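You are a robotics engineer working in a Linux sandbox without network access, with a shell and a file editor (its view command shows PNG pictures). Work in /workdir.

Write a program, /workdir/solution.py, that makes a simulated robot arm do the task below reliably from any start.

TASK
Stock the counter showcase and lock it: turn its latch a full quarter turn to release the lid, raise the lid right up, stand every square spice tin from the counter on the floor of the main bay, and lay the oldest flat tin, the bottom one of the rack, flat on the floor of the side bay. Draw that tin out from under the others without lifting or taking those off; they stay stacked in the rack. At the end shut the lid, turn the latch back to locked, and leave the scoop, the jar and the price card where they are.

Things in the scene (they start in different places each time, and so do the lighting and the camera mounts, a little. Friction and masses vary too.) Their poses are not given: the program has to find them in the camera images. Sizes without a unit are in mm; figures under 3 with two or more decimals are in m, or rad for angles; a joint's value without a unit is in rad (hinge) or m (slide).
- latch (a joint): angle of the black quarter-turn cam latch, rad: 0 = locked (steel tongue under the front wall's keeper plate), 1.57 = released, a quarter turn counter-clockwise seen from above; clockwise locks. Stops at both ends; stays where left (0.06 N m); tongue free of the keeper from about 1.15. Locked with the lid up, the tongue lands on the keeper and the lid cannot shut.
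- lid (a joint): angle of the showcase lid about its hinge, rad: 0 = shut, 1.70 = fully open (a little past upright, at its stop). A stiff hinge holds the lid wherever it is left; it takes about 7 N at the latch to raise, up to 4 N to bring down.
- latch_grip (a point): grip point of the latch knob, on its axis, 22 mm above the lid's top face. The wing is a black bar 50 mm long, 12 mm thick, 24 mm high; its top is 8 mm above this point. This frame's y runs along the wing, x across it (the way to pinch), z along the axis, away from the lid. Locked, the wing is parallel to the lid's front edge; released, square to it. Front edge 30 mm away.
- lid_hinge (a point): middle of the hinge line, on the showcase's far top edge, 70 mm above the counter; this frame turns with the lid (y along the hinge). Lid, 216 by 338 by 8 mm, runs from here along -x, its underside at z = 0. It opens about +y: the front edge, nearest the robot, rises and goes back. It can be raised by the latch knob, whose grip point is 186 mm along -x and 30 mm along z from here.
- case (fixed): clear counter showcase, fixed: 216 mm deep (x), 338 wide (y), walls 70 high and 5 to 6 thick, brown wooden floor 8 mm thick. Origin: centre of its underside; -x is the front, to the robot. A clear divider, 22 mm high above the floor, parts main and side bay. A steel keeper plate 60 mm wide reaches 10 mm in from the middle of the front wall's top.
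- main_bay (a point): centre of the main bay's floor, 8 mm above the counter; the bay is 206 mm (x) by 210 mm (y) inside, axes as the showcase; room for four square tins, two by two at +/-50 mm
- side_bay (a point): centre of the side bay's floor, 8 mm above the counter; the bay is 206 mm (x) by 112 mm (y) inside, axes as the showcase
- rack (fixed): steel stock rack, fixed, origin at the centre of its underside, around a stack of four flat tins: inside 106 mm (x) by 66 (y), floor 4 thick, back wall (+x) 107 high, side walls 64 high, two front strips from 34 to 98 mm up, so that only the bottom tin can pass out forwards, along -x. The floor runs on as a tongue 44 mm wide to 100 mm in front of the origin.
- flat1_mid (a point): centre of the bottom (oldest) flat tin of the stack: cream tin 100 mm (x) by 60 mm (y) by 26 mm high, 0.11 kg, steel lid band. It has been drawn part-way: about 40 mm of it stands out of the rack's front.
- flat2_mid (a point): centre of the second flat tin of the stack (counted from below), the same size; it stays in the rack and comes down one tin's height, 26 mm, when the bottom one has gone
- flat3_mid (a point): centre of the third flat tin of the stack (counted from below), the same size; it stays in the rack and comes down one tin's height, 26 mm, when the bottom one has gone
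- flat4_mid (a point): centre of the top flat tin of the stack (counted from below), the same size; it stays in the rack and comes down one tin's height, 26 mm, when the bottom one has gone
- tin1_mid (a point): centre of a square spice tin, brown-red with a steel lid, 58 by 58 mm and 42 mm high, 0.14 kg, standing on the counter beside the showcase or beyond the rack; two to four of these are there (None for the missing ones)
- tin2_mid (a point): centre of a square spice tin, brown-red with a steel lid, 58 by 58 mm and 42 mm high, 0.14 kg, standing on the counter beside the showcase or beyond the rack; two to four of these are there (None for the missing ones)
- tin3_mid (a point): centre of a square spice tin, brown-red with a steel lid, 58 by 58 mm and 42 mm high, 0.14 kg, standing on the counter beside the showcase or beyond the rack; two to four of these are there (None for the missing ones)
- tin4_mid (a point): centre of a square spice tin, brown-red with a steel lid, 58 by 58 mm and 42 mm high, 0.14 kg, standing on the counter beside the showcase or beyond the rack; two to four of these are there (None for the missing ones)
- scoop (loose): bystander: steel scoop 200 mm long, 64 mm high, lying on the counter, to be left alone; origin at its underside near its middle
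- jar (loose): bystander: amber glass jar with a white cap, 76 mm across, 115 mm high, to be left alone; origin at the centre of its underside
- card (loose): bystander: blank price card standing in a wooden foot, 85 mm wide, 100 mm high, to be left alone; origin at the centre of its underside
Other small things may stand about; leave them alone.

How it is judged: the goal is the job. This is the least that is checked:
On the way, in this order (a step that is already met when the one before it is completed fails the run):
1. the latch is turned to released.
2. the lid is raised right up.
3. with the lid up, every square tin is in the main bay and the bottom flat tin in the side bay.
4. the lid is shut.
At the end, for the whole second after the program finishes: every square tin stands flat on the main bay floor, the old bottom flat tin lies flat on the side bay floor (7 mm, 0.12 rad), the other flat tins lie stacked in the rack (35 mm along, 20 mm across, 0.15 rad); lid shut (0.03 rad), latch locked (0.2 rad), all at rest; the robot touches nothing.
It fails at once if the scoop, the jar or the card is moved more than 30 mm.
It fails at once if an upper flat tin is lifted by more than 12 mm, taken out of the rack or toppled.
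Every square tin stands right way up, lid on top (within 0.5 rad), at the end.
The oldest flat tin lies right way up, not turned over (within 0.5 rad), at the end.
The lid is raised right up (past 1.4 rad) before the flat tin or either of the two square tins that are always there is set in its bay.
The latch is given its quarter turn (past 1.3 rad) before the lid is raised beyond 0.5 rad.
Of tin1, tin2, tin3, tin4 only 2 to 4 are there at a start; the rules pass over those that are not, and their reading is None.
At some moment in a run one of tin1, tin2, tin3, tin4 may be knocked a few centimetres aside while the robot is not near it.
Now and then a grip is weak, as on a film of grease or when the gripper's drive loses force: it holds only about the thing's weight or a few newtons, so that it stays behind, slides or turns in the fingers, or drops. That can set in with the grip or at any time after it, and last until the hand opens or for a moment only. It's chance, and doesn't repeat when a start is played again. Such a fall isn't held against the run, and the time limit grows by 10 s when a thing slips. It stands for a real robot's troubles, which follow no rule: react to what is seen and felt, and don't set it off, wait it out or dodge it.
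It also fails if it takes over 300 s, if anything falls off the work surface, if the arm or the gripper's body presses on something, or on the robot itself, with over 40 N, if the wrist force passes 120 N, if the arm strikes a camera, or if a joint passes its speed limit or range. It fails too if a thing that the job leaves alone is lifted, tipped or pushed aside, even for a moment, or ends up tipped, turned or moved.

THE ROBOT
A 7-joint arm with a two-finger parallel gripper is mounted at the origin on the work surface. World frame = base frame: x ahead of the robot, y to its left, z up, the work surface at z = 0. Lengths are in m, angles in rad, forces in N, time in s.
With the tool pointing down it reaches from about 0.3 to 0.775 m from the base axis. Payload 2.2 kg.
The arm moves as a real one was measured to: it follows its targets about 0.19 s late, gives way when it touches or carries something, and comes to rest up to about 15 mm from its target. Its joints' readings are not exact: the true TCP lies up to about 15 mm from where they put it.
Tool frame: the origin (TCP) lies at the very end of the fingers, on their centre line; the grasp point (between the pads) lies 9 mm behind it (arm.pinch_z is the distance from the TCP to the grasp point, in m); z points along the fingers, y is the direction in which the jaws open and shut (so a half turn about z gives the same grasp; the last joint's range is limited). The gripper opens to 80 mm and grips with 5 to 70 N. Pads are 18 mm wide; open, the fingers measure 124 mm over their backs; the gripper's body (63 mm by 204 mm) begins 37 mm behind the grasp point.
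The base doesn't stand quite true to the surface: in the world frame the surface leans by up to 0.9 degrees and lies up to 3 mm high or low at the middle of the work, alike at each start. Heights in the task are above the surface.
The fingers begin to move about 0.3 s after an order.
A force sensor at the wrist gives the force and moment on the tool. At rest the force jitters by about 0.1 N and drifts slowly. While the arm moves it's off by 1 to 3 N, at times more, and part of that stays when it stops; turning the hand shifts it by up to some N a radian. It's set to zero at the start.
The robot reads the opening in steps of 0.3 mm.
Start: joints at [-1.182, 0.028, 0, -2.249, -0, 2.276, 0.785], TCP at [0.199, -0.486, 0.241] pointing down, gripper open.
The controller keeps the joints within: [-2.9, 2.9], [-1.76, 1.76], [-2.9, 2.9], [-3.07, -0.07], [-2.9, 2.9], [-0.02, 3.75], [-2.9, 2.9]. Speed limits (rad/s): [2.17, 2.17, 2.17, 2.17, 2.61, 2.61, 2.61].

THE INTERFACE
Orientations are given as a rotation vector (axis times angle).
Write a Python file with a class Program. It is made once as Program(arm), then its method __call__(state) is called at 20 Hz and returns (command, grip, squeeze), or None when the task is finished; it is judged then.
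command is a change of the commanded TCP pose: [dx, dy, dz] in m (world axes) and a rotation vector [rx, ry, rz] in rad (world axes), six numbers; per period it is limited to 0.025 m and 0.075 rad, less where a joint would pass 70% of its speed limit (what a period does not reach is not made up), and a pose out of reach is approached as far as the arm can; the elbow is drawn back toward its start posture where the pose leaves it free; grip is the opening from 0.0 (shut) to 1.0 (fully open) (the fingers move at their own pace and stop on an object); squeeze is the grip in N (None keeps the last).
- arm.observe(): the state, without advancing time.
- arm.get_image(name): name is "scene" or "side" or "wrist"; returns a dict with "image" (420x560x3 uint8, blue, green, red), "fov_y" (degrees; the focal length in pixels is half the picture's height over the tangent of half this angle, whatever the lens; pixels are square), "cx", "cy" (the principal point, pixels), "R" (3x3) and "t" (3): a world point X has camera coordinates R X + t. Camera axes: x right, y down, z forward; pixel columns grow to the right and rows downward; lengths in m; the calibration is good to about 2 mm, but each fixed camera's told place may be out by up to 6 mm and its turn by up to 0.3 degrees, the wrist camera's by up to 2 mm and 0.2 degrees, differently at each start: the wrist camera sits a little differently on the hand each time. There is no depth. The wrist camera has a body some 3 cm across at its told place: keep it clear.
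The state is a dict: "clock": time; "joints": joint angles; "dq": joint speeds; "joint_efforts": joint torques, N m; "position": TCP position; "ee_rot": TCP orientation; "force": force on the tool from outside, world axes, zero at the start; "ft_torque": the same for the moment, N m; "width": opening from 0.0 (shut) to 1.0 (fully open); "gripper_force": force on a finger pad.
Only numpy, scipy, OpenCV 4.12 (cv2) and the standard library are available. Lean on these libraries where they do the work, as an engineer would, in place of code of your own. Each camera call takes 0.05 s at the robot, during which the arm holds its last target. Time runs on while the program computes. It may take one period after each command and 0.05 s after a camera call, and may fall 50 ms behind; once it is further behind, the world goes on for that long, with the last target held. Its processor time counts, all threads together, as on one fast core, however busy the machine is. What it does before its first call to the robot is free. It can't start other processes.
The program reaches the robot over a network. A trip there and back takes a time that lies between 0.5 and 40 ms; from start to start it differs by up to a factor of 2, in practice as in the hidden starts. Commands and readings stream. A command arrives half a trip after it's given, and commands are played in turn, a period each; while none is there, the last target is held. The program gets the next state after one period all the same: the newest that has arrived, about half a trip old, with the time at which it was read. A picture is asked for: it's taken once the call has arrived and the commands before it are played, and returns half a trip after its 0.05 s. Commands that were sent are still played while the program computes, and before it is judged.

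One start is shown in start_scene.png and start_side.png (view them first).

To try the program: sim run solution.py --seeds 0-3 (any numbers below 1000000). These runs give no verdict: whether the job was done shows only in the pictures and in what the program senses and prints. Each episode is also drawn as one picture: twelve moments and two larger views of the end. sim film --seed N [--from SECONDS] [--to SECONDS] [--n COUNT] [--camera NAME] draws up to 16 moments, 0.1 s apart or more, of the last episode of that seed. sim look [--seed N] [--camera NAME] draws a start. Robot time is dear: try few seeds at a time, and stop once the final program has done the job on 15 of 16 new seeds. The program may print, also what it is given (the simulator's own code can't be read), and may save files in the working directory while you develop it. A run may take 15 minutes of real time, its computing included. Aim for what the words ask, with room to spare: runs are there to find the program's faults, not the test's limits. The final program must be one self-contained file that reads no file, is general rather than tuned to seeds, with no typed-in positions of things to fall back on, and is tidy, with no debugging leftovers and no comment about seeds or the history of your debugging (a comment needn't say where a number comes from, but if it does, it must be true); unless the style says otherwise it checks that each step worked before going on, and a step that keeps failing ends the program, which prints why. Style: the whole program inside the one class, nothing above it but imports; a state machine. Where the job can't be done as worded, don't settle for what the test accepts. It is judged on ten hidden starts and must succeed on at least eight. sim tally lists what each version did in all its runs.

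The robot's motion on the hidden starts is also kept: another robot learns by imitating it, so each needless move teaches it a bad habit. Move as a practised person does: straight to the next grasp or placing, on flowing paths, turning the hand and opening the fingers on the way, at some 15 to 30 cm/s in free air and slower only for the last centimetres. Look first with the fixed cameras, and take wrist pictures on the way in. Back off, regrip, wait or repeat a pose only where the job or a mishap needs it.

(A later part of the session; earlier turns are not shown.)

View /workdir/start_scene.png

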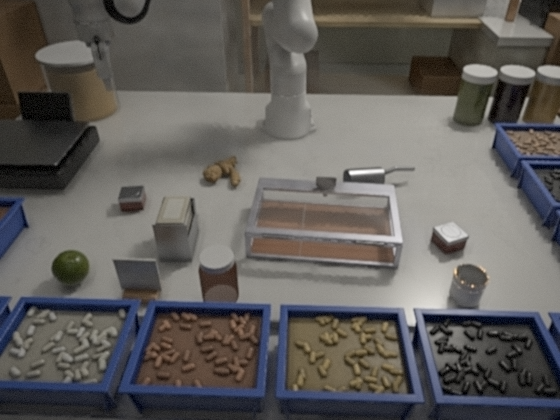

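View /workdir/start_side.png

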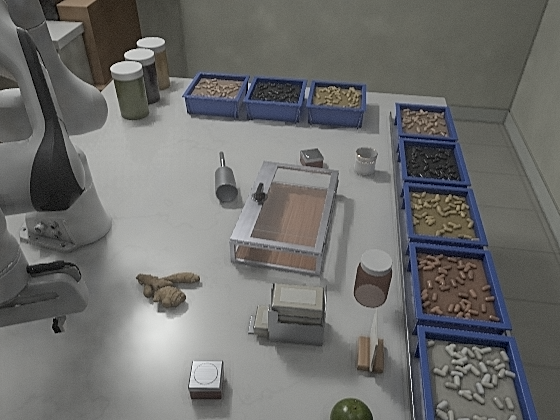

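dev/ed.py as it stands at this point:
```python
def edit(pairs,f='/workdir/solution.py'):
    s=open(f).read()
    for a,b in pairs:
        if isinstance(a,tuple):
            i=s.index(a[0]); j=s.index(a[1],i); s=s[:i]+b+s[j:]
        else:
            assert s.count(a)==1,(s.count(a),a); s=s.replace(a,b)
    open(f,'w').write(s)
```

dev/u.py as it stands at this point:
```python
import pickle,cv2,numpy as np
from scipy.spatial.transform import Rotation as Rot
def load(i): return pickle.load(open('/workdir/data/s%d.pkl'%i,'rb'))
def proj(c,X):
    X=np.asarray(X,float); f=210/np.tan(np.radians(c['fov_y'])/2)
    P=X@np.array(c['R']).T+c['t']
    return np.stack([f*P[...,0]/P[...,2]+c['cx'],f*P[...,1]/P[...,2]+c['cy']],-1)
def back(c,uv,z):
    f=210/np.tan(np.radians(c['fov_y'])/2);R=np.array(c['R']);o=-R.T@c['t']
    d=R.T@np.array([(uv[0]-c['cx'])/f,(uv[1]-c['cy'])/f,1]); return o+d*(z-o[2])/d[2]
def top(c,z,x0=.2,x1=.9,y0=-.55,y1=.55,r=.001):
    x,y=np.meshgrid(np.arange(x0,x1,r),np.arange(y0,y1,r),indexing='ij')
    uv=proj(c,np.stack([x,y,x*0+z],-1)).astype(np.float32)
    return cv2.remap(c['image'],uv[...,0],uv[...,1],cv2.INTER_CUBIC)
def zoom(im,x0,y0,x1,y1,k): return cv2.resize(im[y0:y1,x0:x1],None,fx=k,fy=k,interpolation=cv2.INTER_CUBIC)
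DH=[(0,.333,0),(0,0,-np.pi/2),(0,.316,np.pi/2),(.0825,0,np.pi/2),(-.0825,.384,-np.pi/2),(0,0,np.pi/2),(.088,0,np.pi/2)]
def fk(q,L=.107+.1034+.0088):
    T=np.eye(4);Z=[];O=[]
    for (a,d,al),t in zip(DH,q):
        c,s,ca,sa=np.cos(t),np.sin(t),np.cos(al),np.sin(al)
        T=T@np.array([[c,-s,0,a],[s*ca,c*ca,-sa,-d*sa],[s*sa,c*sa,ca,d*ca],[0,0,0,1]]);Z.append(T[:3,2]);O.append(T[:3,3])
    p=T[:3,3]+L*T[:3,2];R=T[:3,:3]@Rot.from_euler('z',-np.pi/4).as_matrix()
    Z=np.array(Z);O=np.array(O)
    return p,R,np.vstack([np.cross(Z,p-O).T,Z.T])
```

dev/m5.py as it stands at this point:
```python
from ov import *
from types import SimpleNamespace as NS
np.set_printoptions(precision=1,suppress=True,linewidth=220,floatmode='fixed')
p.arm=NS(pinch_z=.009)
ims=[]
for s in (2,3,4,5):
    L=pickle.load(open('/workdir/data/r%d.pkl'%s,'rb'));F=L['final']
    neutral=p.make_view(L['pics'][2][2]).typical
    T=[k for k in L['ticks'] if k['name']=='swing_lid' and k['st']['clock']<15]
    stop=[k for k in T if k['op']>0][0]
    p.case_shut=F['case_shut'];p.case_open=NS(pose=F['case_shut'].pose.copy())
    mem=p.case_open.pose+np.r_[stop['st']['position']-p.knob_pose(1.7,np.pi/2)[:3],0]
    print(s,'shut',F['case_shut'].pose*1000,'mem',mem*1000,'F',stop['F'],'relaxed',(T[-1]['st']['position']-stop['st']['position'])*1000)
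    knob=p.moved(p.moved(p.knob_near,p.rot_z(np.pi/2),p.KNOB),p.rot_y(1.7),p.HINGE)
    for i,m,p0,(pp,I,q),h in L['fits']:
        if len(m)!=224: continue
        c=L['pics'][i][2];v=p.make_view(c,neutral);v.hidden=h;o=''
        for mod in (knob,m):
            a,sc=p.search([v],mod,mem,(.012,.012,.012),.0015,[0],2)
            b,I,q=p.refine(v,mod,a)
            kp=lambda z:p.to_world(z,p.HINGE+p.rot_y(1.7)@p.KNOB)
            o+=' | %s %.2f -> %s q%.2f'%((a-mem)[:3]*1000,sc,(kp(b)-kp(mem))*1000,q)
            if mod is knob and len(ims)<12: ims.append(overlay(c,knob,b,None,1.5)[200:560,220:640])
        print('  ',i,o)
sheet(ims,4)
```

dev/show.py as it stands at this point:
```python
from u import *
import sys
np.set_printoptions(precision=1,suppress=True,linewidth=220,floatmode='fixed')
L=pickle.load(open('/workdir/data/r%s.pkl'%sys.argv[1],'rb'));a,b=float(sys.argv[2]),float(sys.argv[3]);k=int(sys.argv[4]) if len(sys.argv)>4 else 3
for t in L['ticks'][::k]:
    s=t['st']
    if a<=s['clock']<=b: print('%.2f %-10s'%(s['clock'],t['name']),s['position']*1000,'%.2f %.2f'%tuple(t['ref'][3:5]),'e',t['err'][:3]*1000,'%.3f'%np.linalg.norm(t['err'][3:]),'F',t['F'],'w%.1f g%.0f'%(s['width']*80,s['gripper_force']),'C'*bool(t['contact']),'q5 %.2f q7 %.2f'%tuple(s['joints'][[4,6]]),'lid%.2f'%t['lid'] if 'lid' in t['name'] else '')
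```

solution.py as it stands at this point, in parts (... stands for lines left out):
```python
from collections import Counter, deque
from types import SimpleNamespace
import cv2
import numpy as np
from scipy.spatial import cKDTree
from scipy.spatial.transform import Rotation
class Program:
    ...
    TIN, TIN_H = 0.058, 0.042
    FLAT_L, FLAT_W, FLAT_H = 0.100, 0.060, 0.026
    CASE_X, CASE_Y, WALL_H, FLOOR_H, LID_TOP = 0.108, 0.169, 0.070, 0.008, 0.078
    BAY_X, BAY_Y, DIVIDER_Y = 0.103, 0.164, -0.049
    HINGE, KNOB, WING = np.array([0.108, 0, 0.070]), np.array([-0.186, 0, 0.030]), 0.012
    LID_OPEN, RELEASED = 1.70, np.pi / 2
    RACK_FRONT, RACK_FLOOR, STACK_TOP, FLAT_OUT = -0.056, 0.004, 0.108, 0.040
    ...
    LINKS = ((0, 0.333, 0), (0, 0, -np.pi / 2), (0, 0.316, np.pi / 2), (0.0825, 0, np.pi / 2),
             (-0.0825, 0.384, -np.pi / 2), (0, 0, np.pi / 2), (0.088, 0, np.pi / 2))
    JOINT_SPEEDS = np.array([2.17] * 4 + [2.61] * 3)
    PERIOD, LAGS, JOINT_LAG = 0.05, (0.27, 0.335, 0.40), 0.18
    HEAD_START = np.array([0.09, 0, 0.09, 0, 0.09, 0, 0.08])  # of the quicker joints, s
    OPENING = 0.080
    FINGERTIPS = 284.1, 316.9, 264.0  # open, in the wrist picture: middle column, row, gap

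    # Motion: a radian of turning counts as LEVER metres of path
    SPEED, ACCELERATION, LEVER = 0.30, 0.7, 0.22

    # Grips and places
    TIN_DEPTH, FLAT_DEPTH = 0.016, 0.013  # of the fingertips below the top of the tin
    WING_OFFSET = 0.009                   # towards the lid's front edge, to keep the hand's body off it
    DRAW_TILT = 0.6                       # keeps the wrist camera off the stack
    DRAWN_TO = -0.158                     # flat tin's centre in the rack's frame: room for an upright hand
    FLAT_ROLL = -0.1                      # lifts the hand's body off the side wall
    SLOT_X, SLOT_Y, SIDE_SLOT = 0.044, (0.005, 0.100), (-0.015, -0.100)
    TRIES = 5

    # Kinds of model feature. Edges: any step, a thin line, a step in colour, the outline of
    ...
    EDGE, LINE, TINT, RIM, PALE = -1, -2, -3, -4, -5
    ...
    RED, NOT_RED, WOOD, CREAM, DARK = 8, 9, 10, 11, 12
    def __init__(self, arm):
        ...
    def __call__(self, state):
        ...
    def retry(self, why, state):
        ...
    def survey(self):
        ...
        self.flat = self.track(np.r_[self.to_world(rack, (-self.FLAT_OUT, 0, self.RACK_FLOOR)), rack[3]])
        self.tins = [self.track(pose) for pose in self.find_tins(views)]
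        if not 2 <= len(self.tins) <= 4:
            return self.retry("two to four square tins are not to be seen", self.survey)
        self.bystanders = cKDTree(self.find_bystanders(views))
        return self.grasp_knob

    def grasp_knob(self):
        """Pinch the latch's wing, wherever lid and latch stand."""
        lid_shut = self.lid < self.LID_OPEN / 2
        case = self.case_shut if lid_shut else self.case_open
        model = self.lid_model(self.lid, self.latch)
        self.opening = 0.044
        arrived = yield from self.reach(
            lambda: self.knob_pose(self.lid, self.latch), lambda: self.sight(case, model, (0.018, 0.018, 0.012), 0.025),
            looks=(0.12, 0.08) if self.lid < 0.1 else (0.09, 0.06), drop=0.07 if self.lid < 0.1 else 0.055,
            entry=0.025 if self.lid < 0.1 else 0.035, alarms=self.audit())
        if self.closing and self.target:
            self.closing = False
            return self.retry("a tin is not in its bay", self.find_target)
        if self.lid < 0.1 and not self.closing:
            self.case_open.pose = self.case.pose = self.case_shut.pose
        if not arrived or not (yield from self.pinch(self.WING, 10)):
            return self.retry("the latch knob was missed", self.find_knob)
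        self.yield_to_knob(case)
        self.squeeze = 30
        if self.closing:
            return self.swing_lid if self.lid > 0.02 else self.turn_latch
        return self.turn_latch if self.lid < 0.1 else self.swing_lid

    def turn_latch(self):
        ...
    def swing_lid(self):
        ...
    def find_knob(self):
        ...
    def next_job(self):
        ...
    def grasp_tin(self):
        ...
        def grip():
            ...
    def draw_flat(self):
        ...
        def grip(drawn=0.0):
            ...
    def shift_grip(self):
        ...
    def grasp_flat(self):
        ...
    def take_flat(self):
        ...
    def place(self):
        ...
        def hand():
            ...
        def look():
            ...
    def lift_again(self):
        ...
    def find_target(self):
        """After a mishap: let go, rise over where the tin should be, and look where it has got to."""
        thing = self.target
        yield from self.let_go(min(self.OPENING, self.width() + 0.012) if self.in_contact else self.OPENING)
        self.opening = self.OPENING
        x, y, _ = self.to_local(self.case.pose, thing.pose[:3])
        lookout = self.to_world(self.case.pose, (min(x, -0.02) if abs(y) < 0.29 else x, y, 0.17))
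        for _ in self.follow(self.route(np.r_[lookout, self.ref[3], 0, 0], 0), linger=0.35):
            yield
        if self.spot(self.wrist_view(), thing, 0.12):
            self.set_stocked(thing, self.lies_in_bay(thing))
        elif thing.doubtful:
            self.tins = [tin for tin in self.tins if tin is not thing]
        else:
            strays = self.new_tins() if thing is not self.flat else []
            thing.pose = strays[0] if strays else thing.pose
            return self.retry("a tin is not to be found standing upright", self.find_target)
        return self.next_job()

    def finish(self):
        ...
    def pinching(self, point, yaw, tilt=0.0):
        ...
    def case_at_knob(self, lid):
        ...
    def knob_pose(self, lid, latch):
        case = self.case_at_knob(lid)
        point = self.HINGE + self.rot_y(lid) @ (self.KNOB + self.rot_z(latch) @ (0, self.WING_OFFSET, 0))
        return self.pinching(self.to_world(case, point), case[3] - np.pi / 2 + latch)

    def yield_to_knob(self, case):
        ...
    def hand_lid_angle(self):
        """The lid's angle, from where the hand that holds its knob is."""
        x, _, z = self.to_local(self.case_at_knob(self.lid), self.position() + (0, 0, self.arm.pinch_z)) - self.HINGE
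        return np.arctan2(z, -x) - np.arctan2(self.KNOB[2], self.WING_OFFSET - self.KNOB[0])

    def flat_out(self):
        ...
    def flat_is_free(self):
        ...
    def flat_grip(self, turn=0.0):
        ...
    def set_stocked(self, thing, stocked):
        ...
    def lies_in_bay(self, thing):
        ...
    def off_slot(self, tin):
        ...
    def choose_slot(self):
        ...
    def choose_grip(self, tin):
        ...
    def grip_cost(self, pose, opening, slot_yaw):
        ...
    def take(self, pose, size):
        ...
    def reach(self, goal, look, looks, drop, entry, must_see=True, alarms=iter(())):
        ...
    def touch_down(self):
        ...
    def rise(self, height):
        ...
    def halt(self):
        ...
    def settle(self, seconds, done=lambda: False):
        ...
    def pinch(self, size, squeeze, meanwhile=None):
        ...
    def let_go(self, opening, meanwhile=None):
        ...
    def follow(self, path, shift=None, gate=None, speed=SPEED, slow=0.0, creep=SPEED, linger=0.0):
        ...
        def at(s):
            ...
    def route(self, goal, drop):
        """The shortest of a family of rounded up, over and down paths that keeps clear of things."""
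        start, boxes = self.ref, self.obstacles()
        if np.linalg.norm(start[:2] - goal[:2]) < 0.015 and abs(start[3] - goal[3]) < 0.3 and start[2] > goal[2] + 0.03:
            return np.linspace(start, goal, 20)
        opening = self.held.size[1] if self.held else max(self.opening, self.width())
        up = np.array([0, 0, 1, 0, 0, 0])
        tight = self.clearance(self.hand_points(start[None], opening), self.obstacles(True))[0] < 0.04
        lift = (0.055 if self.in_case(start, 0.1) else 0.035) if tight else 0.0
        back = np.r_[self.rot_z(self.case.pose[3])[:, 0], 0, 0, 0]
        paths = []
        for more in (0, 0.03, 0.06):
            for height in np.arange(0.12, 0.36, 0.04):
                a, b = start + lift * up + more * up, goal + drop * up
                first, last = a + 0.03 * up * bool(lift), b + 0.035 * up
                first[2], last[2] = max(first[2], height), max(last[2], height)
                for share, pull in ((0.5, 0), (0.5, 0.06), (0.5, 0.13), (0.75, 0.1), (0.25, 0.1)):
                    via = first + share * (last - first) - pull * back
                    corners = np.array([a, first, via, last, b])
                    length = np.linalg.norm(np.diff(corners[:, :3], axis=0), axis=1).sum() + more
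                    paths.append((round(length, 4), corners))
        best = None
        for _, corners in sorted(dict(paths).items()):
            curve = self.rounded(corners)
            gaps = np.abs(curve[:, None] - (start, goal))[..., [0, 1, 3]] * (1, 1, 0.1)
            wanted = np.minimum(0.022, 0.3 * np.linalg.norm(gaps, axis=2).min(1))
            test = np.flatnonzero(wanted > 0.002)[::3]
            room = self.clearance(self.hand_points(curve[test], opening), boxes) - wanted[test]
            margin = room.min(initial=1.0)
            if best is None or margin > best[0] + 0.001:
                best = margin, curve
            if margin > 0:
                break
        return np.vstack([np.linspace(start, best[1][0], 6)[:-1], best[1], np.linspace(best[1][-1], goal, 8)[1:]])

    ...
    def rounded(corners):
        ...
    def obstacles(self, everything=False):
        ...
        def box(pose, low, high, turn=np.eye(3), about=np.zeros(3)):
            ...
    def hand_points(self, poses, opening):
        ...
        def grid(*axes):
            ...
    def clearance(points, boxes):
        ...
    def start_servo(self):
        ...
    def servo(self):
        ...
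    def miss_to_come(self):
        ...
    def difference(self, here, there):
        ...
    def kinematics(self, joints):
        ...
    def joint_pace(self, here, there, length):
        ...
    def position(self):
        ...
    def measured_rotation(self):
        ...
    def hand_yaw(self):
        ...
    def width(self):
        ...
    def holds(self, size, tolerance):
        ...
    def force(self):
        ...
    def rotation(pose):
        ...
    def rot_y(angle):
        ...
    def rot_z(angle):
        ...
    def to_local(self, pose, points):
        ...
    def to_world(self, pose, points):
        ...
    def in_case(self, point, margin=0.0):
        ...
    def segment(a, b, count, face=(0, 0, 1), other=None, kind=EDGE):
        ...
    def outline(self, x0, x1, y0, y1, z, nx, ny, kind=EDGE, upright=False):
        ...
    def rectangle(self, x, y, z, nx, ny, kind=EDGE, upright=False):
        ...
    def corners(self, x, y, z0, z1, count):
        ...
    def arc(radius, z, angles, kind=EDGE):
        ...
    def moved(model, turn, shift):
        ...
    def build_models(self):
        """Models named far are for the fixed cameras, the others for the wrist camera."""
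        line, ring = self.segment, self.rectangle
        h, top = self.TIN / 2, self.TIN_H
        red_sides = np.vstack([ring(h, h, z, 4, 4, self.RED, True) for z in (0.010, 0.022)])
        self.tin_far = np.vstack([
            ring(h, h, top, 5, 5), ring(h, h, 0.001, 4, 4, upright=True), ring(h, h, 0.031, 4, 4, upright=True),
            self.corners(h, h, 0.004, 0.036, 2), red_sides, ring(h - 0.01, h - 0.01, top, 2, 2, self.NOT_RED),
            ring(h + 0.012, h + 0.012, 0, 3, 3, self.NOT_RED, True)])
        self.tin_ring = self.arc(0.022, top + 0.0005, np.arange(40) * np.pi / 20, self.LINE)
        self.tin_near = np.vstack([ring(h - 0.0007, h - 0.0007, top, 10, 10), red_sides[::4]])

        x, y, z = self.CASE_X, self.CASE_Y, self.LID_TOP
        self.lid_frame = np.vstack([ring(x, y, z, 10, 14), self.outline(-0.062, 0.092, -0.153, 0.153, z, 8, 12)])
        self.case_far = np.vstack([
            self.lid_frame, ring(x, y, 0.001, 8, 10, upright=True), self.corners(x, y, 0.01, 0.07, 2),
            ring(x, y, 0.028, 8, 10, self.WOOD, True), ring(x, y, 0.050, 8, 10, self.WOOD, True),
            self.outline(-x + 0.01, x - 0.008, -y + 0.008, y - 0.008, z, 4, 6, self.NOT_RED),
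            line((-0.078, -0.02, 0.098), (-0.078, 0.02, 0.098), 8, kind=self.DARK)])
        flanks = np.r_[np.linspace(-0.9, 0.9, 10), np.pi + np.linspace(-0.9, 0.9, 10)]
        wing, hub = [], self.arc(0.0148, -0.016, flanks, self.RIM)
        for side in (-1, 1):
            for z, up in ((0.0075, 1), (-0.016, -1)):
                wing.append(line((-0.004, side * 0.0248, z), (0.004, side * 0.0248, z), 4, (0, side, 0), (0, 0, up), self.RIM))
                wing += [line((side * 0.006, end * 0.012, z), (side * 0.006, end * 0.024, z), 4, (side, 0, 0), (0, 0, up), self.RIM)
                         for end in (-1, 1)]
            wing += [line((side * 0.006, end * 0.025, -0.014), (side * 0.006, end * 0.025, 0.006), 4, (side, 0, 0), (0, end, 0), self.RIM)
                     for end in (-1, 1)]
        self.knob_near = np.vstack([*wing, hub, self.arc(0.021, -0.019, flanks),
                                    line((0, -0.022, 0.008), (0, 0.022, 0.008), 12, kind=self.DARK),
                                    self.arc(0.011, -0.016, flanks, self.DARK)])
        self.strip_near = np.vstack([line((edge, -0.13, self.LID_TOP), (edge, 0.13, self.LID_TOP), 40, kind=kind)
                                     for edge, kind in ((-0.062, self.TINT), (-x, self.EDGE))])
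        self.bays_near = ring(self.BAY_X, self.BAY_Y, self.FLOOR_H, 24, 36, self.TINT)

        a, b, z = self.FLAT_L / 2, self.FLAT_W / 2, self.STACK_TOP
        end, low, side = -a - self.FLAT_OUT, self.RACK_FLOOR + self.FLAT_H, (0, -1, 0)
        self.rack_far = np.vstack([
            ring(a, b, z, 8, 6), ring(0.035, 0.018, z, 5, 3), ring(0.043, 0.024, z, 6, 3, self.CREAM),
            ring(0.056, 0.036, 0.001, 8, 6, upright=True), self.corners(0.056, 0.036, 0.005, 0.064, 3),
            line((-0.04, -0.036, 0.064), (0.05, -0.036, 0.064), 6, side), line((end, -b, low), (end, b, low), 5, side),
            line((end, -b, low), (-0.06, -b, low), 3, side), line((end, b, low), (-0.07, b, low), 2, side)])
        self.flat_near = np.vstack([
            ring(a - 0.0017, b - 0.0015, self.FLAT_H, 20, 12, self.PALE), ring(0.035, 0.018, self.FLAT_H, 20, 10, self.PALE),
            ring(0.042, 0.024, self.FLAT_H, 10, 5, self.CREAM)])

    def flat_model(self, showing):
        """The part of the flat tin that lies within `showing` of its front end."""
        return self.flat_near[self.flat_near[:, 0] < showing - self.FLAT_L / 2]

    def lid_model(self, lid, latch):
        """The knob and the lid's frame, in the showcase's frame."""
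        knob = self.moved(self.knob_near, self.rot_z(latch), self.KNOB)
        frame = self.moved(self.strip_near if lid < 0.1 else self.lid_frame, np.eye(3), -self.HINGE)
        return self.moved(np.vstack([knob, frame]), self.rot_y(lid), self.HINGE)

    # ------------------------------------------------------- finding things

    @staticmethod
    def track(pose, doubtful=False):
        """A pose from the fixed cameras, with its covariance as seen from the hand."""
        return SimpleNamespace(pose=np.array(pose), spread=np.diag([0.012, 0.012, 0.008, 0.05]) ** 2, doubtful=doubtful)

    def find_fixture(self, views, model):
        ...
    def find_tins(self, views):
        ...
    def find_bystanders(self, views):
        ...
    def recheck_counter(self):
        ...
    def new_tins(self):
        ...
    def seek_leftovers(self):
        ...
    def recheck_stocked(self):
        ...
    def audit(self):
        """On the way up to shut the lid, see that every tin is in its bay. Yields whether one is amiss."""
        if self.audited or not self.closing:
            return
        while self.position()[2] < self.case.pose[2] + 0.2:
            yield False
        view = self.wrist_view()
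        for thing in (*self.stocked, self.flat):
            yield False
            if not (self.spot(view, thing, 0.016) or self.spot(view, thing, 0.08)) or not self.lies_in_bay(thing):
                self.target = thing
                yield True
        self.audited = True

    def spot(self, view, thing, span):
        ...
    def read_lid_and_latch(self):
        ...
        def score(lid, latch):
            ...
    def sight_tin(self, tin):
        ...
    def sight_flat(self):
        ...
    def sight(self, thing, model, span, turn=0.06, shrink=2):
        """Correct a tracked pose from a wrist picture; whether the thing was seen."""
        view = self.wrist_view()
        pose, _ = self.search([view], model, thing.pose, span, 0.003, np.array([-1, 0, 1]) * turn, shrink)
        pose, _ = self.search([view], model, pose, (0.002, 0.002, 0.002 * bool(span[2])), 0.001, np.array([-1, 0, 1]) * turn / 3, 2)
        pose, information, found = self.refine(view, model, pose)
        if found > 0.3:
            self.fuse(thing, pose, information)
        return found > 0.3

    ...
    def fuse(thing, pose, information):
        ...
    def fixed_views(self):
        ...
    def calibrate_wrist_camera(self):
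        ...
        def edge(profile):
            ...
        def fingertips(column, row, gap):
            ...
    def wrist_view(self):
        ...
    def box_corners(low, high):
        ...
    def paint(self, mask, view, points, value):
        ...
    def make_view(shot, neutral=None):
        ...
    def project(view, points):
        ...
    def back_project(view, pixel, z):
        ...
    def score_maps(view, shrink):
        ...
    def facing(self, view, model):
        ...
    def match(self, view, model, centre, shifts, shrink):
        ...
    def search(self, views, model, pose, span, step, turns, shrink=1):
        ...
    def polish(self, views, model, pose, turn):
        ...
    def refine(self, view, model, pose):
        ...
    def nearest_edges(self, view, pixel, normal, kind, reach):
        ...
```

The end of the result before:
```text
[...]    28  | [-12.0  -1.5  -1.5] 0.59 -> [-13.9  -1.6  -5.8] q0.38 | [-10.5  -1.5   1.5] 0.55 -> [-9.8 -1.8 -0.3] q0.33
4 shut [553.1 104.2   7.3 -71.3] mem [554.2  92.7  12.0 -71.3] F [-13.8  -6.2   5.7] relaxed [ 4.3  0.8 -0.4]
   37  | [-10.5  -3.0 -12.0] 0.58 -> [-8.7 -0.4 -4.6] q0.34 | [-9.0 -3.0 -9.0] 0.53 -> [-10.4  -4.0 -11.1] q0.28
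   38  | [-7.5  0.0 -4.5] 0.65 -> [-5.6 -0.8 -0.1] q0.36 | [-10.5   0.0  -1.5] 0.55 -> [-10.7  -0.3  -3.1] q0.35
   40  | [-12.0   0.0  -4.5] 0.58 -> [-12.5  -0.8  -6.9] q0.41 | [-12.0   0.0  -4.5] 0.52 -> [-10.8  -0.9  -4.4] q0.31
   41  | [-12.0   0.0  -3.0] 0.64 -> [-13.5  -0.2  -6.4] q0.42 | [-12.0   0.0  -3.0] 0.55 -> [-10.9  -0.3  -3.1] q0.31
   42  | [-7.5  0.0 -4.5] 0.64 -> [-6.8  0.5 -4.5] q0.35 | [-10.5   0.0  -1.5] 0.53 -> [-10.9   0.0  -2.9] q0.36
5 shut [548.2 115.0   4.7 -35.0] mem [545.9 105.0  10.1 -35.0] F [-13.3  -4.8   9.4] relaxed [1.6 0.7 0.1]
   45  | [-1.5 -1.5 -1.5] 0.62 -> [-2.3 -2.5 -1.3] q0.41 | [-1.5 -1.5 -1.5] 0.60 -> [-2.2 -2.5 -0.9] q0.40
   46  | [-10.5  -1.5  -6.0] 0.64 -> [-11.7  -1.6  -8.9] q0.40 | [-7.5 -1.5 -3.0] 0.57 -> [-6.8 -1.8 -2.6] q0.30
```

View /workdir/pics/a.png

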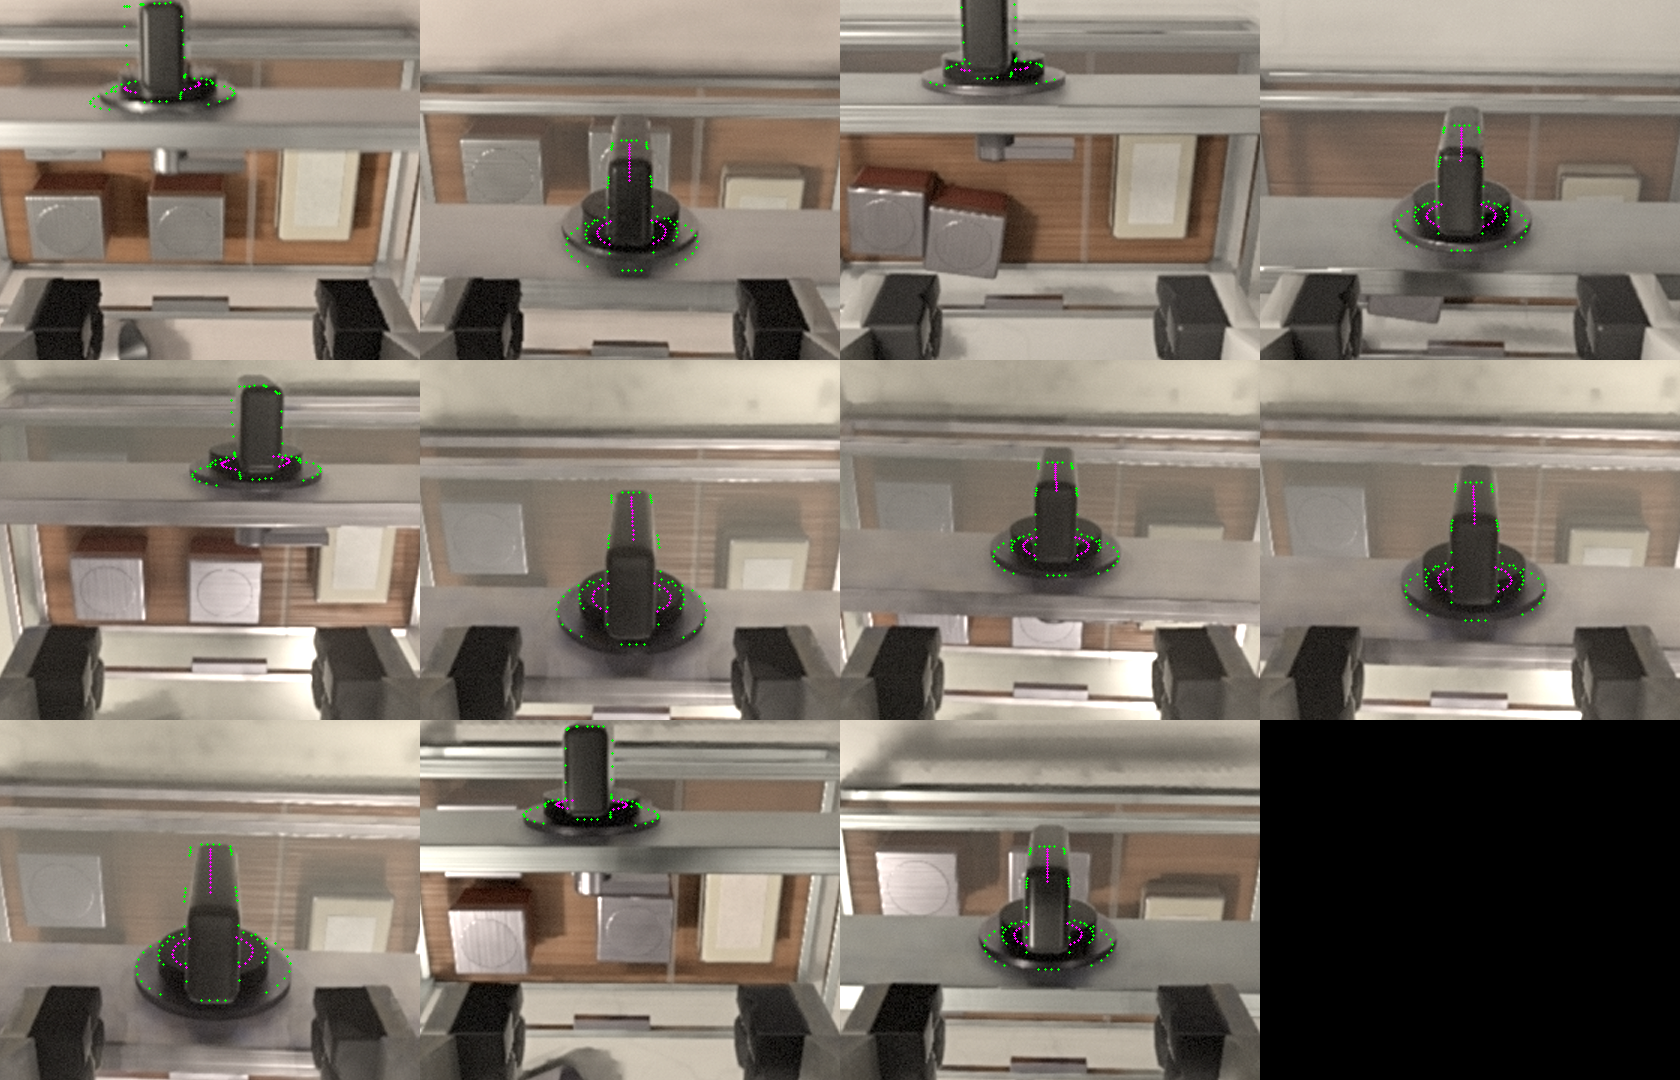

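```bash
cd /workdir/dev; cat > e3.py <<'E'
from ed import edit
edit([
("""        self.knob_near = np.vstack([*wing, hub, self.arc(0.021, -0.019, flanks),
                                    line((0, -0.022, 0.008), (0, 0.022, 0.008), 12, kind=self.DARK),
                                    self.arc(0.011, -0.016, flanks, self.DARK)])
""","""        self.knob_near = np.vstack([*wing, hub, self.arc(0.021, -0.019, flanks), self.arc(0.011, -0.016, flanks, self.DARK)])
        self.wing_top = line((0, -0.022, 0.008), (0, 0.022, 0.008), 12, kind=self.DARK)
        self.wing_end = np.vstack([
            line((0, 0.025, -0.013), (0, 0.025, 0.005), 10, (0, 1, 0), kind=self.DARK),
            line((-0.004, 0.025, 0.007), (0.004, 0.025, 0.007), 8, (0, 1, 0)), line((-0.004, -0.0245, 0.0075), (0.004, -0.0245, 0.0075), 8),
            self.arc(0.0148, -0.0135, -np.pi / 2 + np.r_[-1.2:-0.6:5j, 0.6:1.2:5j]),
            self.arc(0.021, -0.0215, np.pi / 2 + np.linspace(-1, 1, 10), self.RIM)[:0]])
"""),
("""        knob = self.moved(self.knob_near, self.rot_z(latch), self.KNOB)
""","""        knob = np.vstack([self.knob_near, self.wing_top if lid < 1 else self.wing_end])
        knob = self.moved(knob, self.rot_z(latch), self.KNOB)
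"""),
])
E
python3 e3.py; sed -i 's/p.moved(p.moved(p.knob_near,/p.moved(p.moved(np.vstack([p.knob_near,p.wing_end]),/; s/for mod in (knob,m)/for mod in (knob,p.lid_model(1.7,np.pi\/2))/; s/overlay(c,knob,b,None,1.5)\[200:560,220:640\]/overlay(c,knob,b,None,3)[400:1100,620:1080]/' m5.py; python3 m5.py
```

View /workdir/pics/a.png

```text
2 shut [528.2  96.5   2.3 -74.2] mem [525.9  86.5  10.7 -74.2] F [-13.0  -5.2   9.6] relaxed [0.0 0.3 0.0]
   41  | [-1.5  0.0  6.0] 0.57 -> [-1.5 -0.2  6.3] q0.31 | [-1.5  0.0  4.5] 0.56 -> [-2.2 -0.1  1.6] q0.27
   42  | [-3.0 -1.5  0.0] 0.61 -> [-1.4 -1.5  2.0] q0.35 | [ 0.0 -1.5  6.0] 0.54 -> [ 0.1 -1.2  5.5] q0.30
3 shut [522.7  94.2   4.8  25.9] mem [523.3  84.0  10.0  25.9] F [-13.1  -6.4   7.7] relaxed [2.5 0.7 0.0]
   27  | [-4.5 -1.5  3.0] 0.63 -> [-4.7 -2.0  2.8] q0.43 | [-4.5 -1.5  3.0] 0.63 -> [-4.7 -2.0  3.5] q0.47
   28  | [-4.5 -1.5  3.0] 0.61 -> [-2.3 -0.9  7.5] q0.34 | [-1.5 -1.5  7.5] 0.56 -> [-2.3 -2.1  6.3] q0.30
4 shut [553.1 104.2   7.3 -71.3] mem [554.2  92.7  12.0 -71.3] F [-13.8  -6.2   5.7] relaxed [ 4.3  0.8 -0.4]
   37  | [-7.5 -1.5 -4.5] 0.59 -> [-6.6 -0.0 -0.1] q0.33 | [-7.5 -1.5 -4.5] 0.55 -> [-7.8 -0.9 -6.3] q0.33
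   38  | [-7.5  0.0 -4.5] 0.72 -> [-5.0 -0.9  0.8] q0.36 | [-10.5   0.0  -9.0] 0.59 -> [-11.2   0.2 -10.6] q0.25
   40  | [-3.0 -1.5  4.5] 0.64 -> [-3.7 -1.5  2.9] q0.30 | [-7.5 -1.5 -6.0] 0.56 -> [-7.0 -0.7 -7.6] q0.32
   41  | [-7.5  0.0 -4.5] 0.70 -> [-4.3  0.2  2.0] q0.37 | [-7.5  0.0 -4.5] 0.57 -> [-6.2 -0.1 -2.2] q0.26
   42  | [-7.5  0.0 -4.5] 0.73 -> [-5.0 -0.3  0.8] q0.35 | [-7.5  0.0 -4.5] 0.59 -> [-6.0  0.4 -0.4] q0.31
5 shut [548.2 115.0   4.7 -35.0] mem [545.9 105.0  10.1 -35.0] F [-13.3  -4.8   9.4] relaxed [1.6 0.7 0.1]
   45  | [-1.5 -1.5 -1.5] 0.68 -> [-2.4 -2.5 -1.6] q0.44 | [-1.5 -1.5 -1.5] 0.65 -> [-2.3 -2.5 -1.2] q0.43
   46  | [-1.5 -1.5  0.0] 0.62 -> [ 0.3 -1.4  2.7] q0.42 | [-3.0 -1.5 -3.0] 0.56 -> [-1.1 -1.3  0.7] q0.30
```

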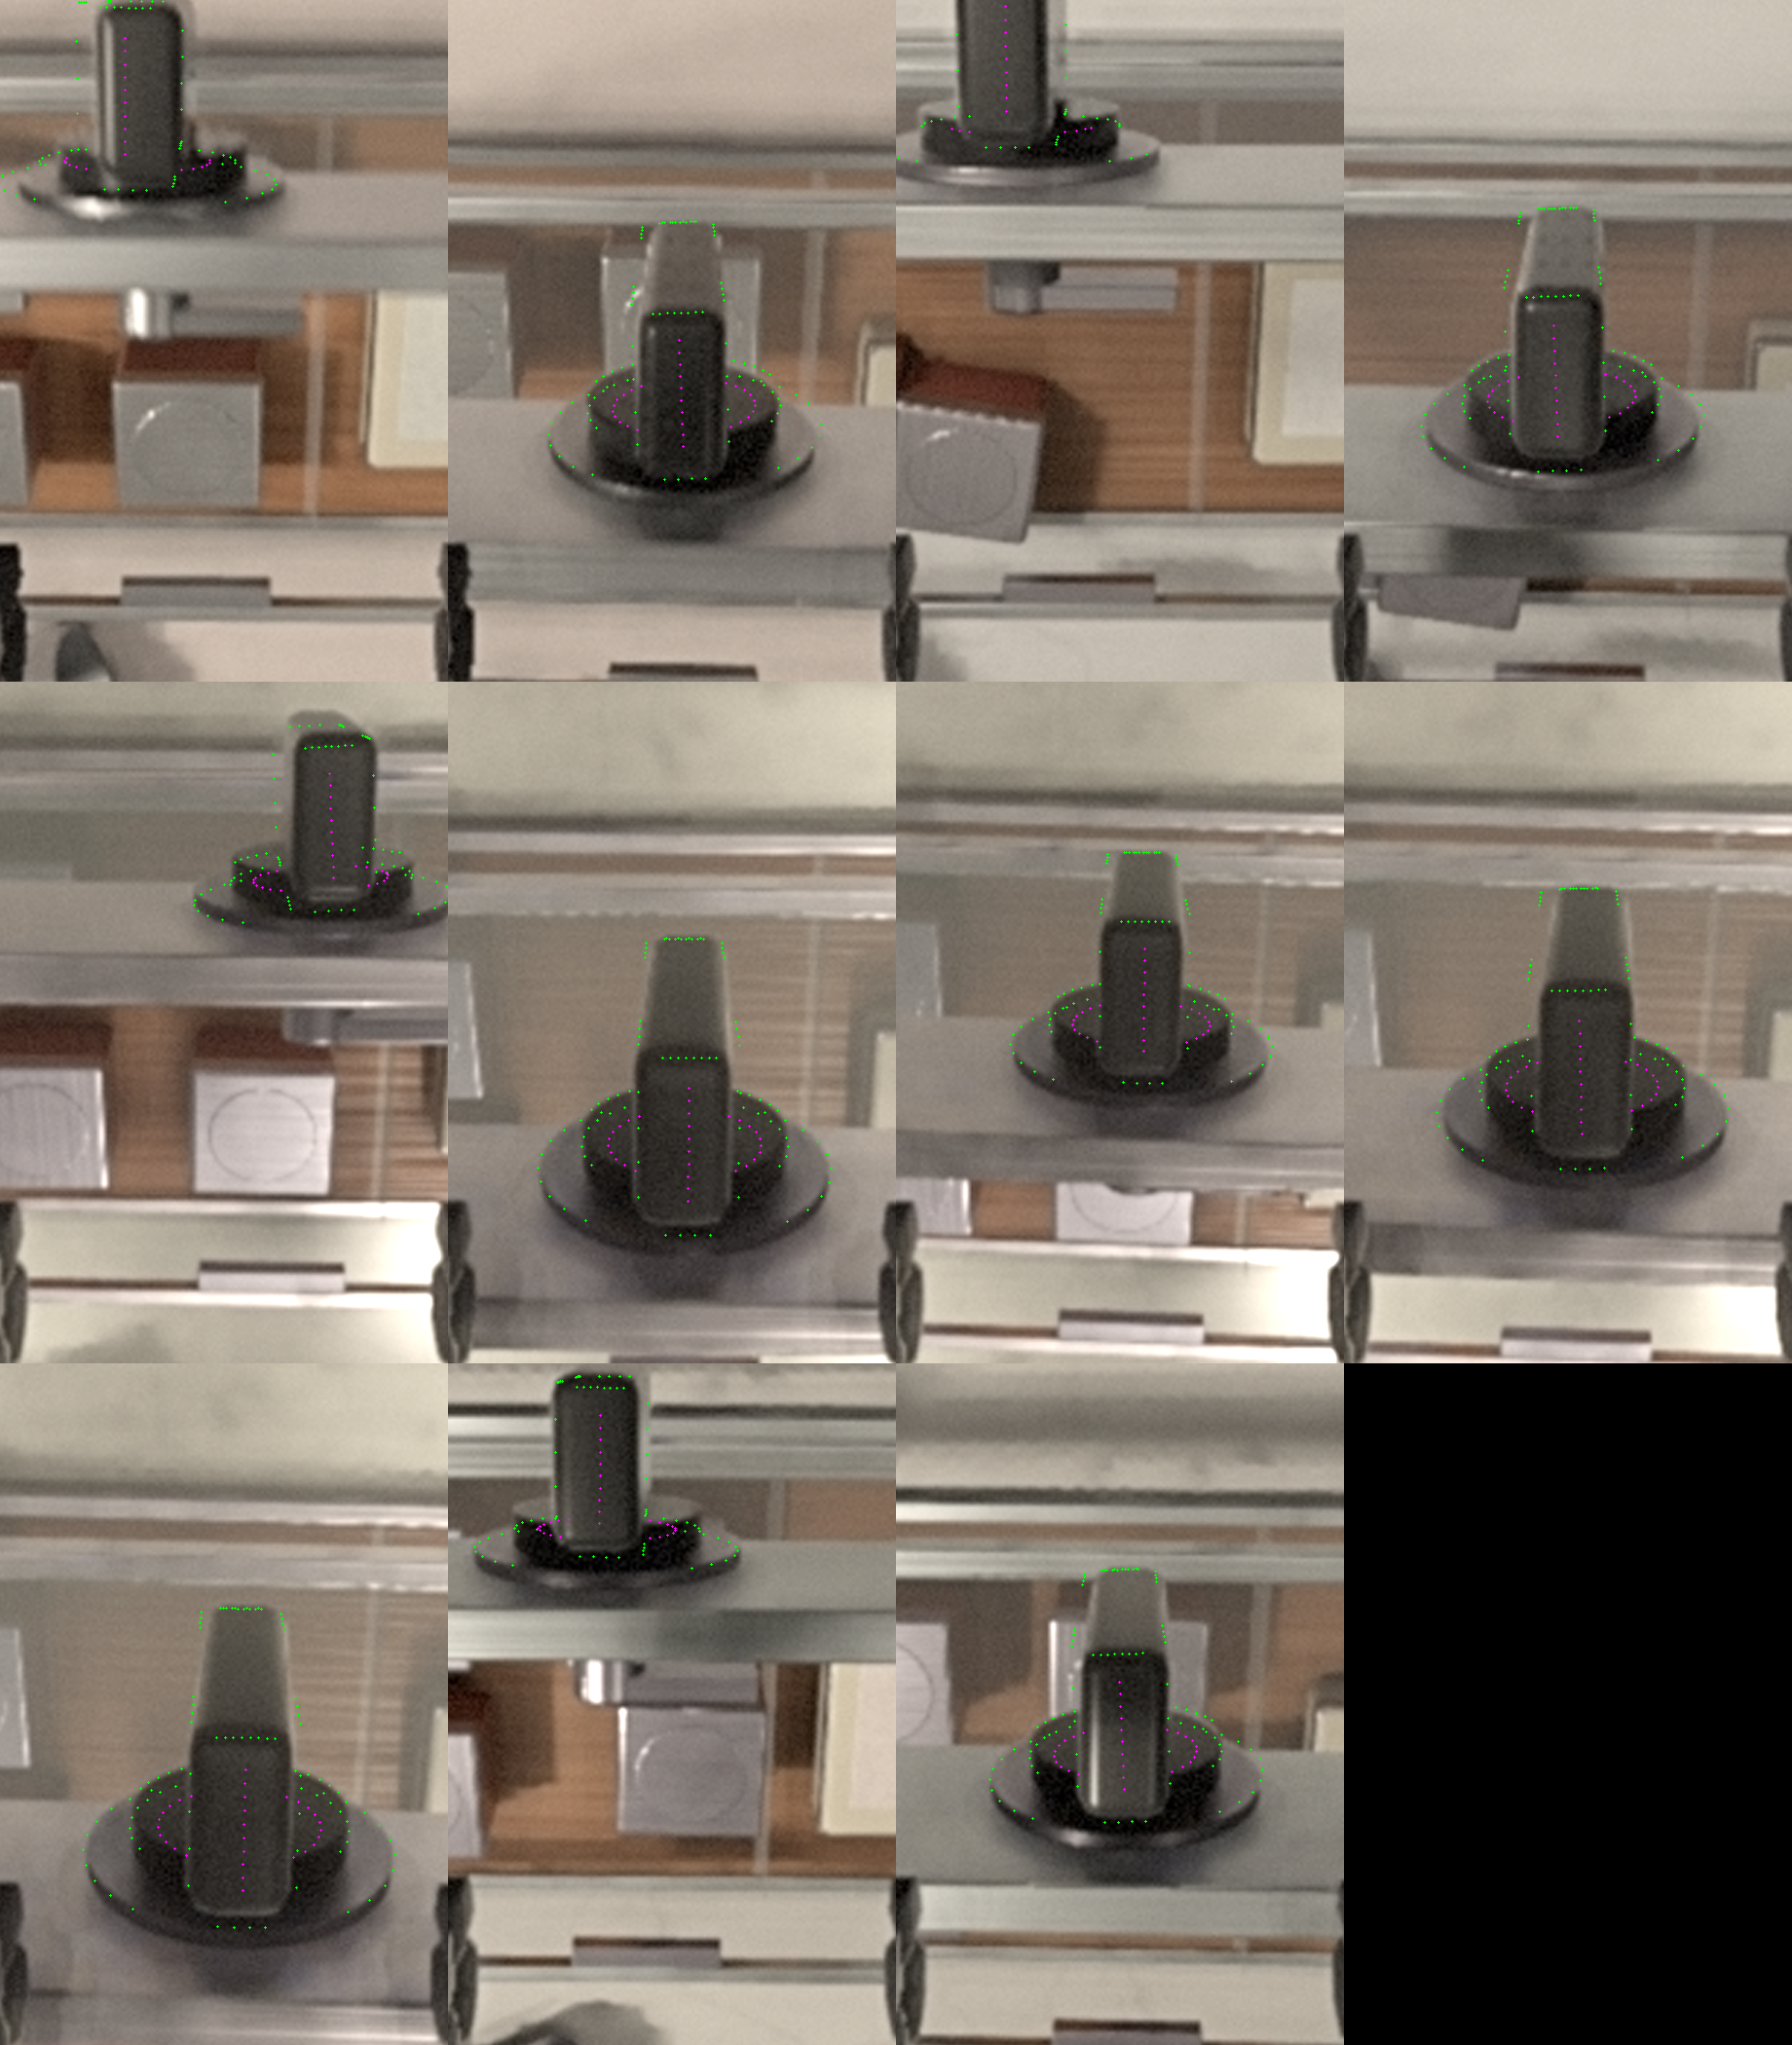

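```bash
cd /workdir/dev; cat > e4.py <<'E'
from ed import edit
edit([
("""-np.pi / 2 + np.r_[-1.2:-0.6:5j, 0.6:1.2:5j]),
            self.arc(0.021, -0.0215, np.pi / 2 + np.linspace(-1, 1, 10), self.RIM)[:0]])
""","""-np.pi / 2 + np.r_[-1.2:-0.6:5j, 0.6:1.2:5j])])
"""),
("""    WING_OFFSET = 0.009                   # towards the lid's front edge, to keep the hand's body off it
""","""    WING_GRIP = (0, 0.009, 0.002)         # keeps the hand's body off the lid and the pads off the hub
"""),
("(0, self.WING_OFFSET, 0))","self.WING_GRIP)"),
("np.arctan2(self.KNOB[2], self.WING_OFFSET - self.KNOB[0])","np.arctan2(self.KNOB[2] + self.WING_GRIP[2], self.WING_GRIP[1] - self.KNOB[0])"),
(("    def grasp_knob(self):","        if self.closing and self.target:"),'''    def grasp_knob(self):
        """Pinch the latch's wing, wherever lid and latch stand."""
        shut = self.lid < 0.1
        case = self.case_shut if self.lid < self.LID_OPEN / 2 else self.case_open
        model = self.lid_model(self.lid, self.latch, framed=shut)

        def look():
            return self.sight(case, model, (0.018, 0.018, 0.012), 0.025) if shut else self.sight(case, model, (0.012,) * 3, 0)

        self.opening = 0.044
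        looks, drop, entry = ((0.12, 0.08), 0.07, 0.025) if shut else ((0.075, 0.055), 0.055, 0.035)
        arrived = yield from self.reach(lambda: self.knob_pose(self.lid, self.latch), look, looks, drop, entry, alarms=self.audit())
'''),
("""        if self.lid < 0.1 and not self.closing:
            self.case_open.pose = self.case.pose = self.case_shut.pose
""","""        if shut and not self.closing:
            self.case_open.pose = self.case.pose = self.case_shut.pose
            self.case_open.spread[3, 3] = 0.0
"""),
("""        return self.turn_latch if self.lid < 0.1 else self.swing_lid
""","""        return self.turn_latch if shut and self.latch < self.RELEASED - 0.1 else self.swing_lid
"""),
(("    def lid_model(self, lid, latch):","    # ------------------------------------------------------- finding things"),'''    def lid_model(self, lid, latch, framed=True):
        """The knob, with or without the lid's frame, in the showcase's frame."""
        knob = np.vstack([self.knob_near, self.wing_top if lid < 1 else self.wing_end])
        parts = [self.moved(knob, self.rot_z(latch), self.KNOB)]
        if framed:
            parts.append(self.moved(self.strip_near if lid < 0.1 else self.lid_frame, np.eye(3), -self.HINGE))
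        return self.moved(np.vstack(parts), self.rot_y(lid), self.HINGE)

'''),
("""        pose, _ = self.search([view], model, thing.pose, span, 0.003, np.array([-1, 0, 1]) * turn, shrink)
        pose, _ = self.search([view], model, pose, (0.002, 0.002, 0.002 * bool(span[2])), 0.001, np.array([-1, 0, 1]) * turn / 3, 2)
        pose, information, found = self.refine(view, model, pose)
        if found > 0.3:
            self.fuse(thing, pose, information)
        return found > 0.3
""","""        turns = np.unique([-turn, 0, turn])
        pose, _ = self.search([view], model, thing.pose, span, max(max(span) / 6, 0.002), turns, shrink)
        pose, _ = self.search([view], model, pose, (0.002, 0.002, 0.002 * bool(span[2])), 0.001, turns / 3, 2)
        pose, information, found = self.refine(view, model, pose)
        if found > 0.25:
            self.fuse(thing, pose, information)
        return found > 0.25
"""),
("""self.case.pose[2] + 0.2:
            yield False
        view = self.wrist_view()
        for thing in (*self.stocked, self.flat):
            yield False
""","""self.case.pose[2] + 0.245:
            yield False
        view = self.wrist_view()
        for thing in (*self.stocked, self.flat):
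            yield False
            if not 30 < self.project(view, thing.pose[:3] + (0, 0, self.TIN_H))[0] < view.hidden.shape[1] - 30:
                continue
"""),
("""        yield from self.let_go(min(self.OPENING, self.width() + 0.012) if self.in_contact else self.OPENING)
        self.opening = self.OPENING
""","""        if self.width() > self.TIN - 0.004 and not self.opening:
            yield from self.let_go(min(self.OPENING, self.width() + 0.012))
        self.opening, self.in_contact = self.opening or 0.07, False
"""),
("""        if np.linalg.norm(start[:2] - goal[:2]) < 0.015 and abs(start[3] - goal[3]) < 0.3 and start[2] > goal[2] + 0.03:
            return np.linspace(start, goal, 20)
        opening = self.held.size[1] if self.held else max(self.opening, self.width())
""","""        if np.linalg.norm(start[:2] - goal[:2]) < 0.015 and abs(start[3] - goal[3]) < 0.3 and start[2] > goal[2] + 0.03:
            return np.linspace(start, goal, 20)
        opening = self.held.size[1] if self.held else max(self.opening, self.width())
        direct = np.linspace(start, goal, 20)
        if not drop and self.clearance(self.hand_points(direct, opening), self.obstacles(True)).min() > 0.015:
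            return direct
"""),
])
E
python3 e4.py
cat > plot.py <<'E'
from u import *
import sys
ims=[]
for s in sys.argv[1:]:
    L=pickle.load(open('/workdir/data/r%s.pkl'%s,'rb'));T=L['ticks']
    t=np.array([k['st']['clock'] for k in T]);P=np.array([k['st']['position'] for k in T]);w=np.array([k['st']['width'] for k in T])
    v=np.r_[0,np.linalg.norm(np.diff(P,axis=0),axis=1)/np.maximum(np.diff(t),1e-3)]
    F=np.array([np.linalg.norm(k['F']) for k in T])
    for a in np.arange(0,t[-1],24):
        im=np.full((300,1800,3),255,np.uint8)
        X=(t-a)*75
        for g in range(25): cv2.line(im,(g*75,0),(g*75,300),(230,230,230));cv2.putText(im,'%d'%(a+g),(g*75,298),0,.35,0)
        for g in (.1,.2,.3): cv2.line(im,(0,int(285-g*700)),(1800,int(285-g*700)),(230,230,230))
        for y,c in((v*700,(0,0,255)),(P[:,2]*700,(255,0,0)),(w*56,(0,160,0)),(F*7,(120,120,120))): cv2.polylines(im,[np.c_[X,285-y].astype(np.int32)],False,c,1,cv2.LINE_AA)
        for e in L['ev']:
            if len(e)==2: cv2.putText(im,e[1],(int((e[0]-a)*75),12),0,.4,0)
        for q in L['pics']: cv2.circle(im,(int((q[0]-a)*75),22),2,(0,0,0),-1)
        ims.append(im)
cv2.imwrite('/workdir/pics/a.png',np.vstack(ims))
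E
python3 plot.py 2
```

View /workdir/pics/a.png

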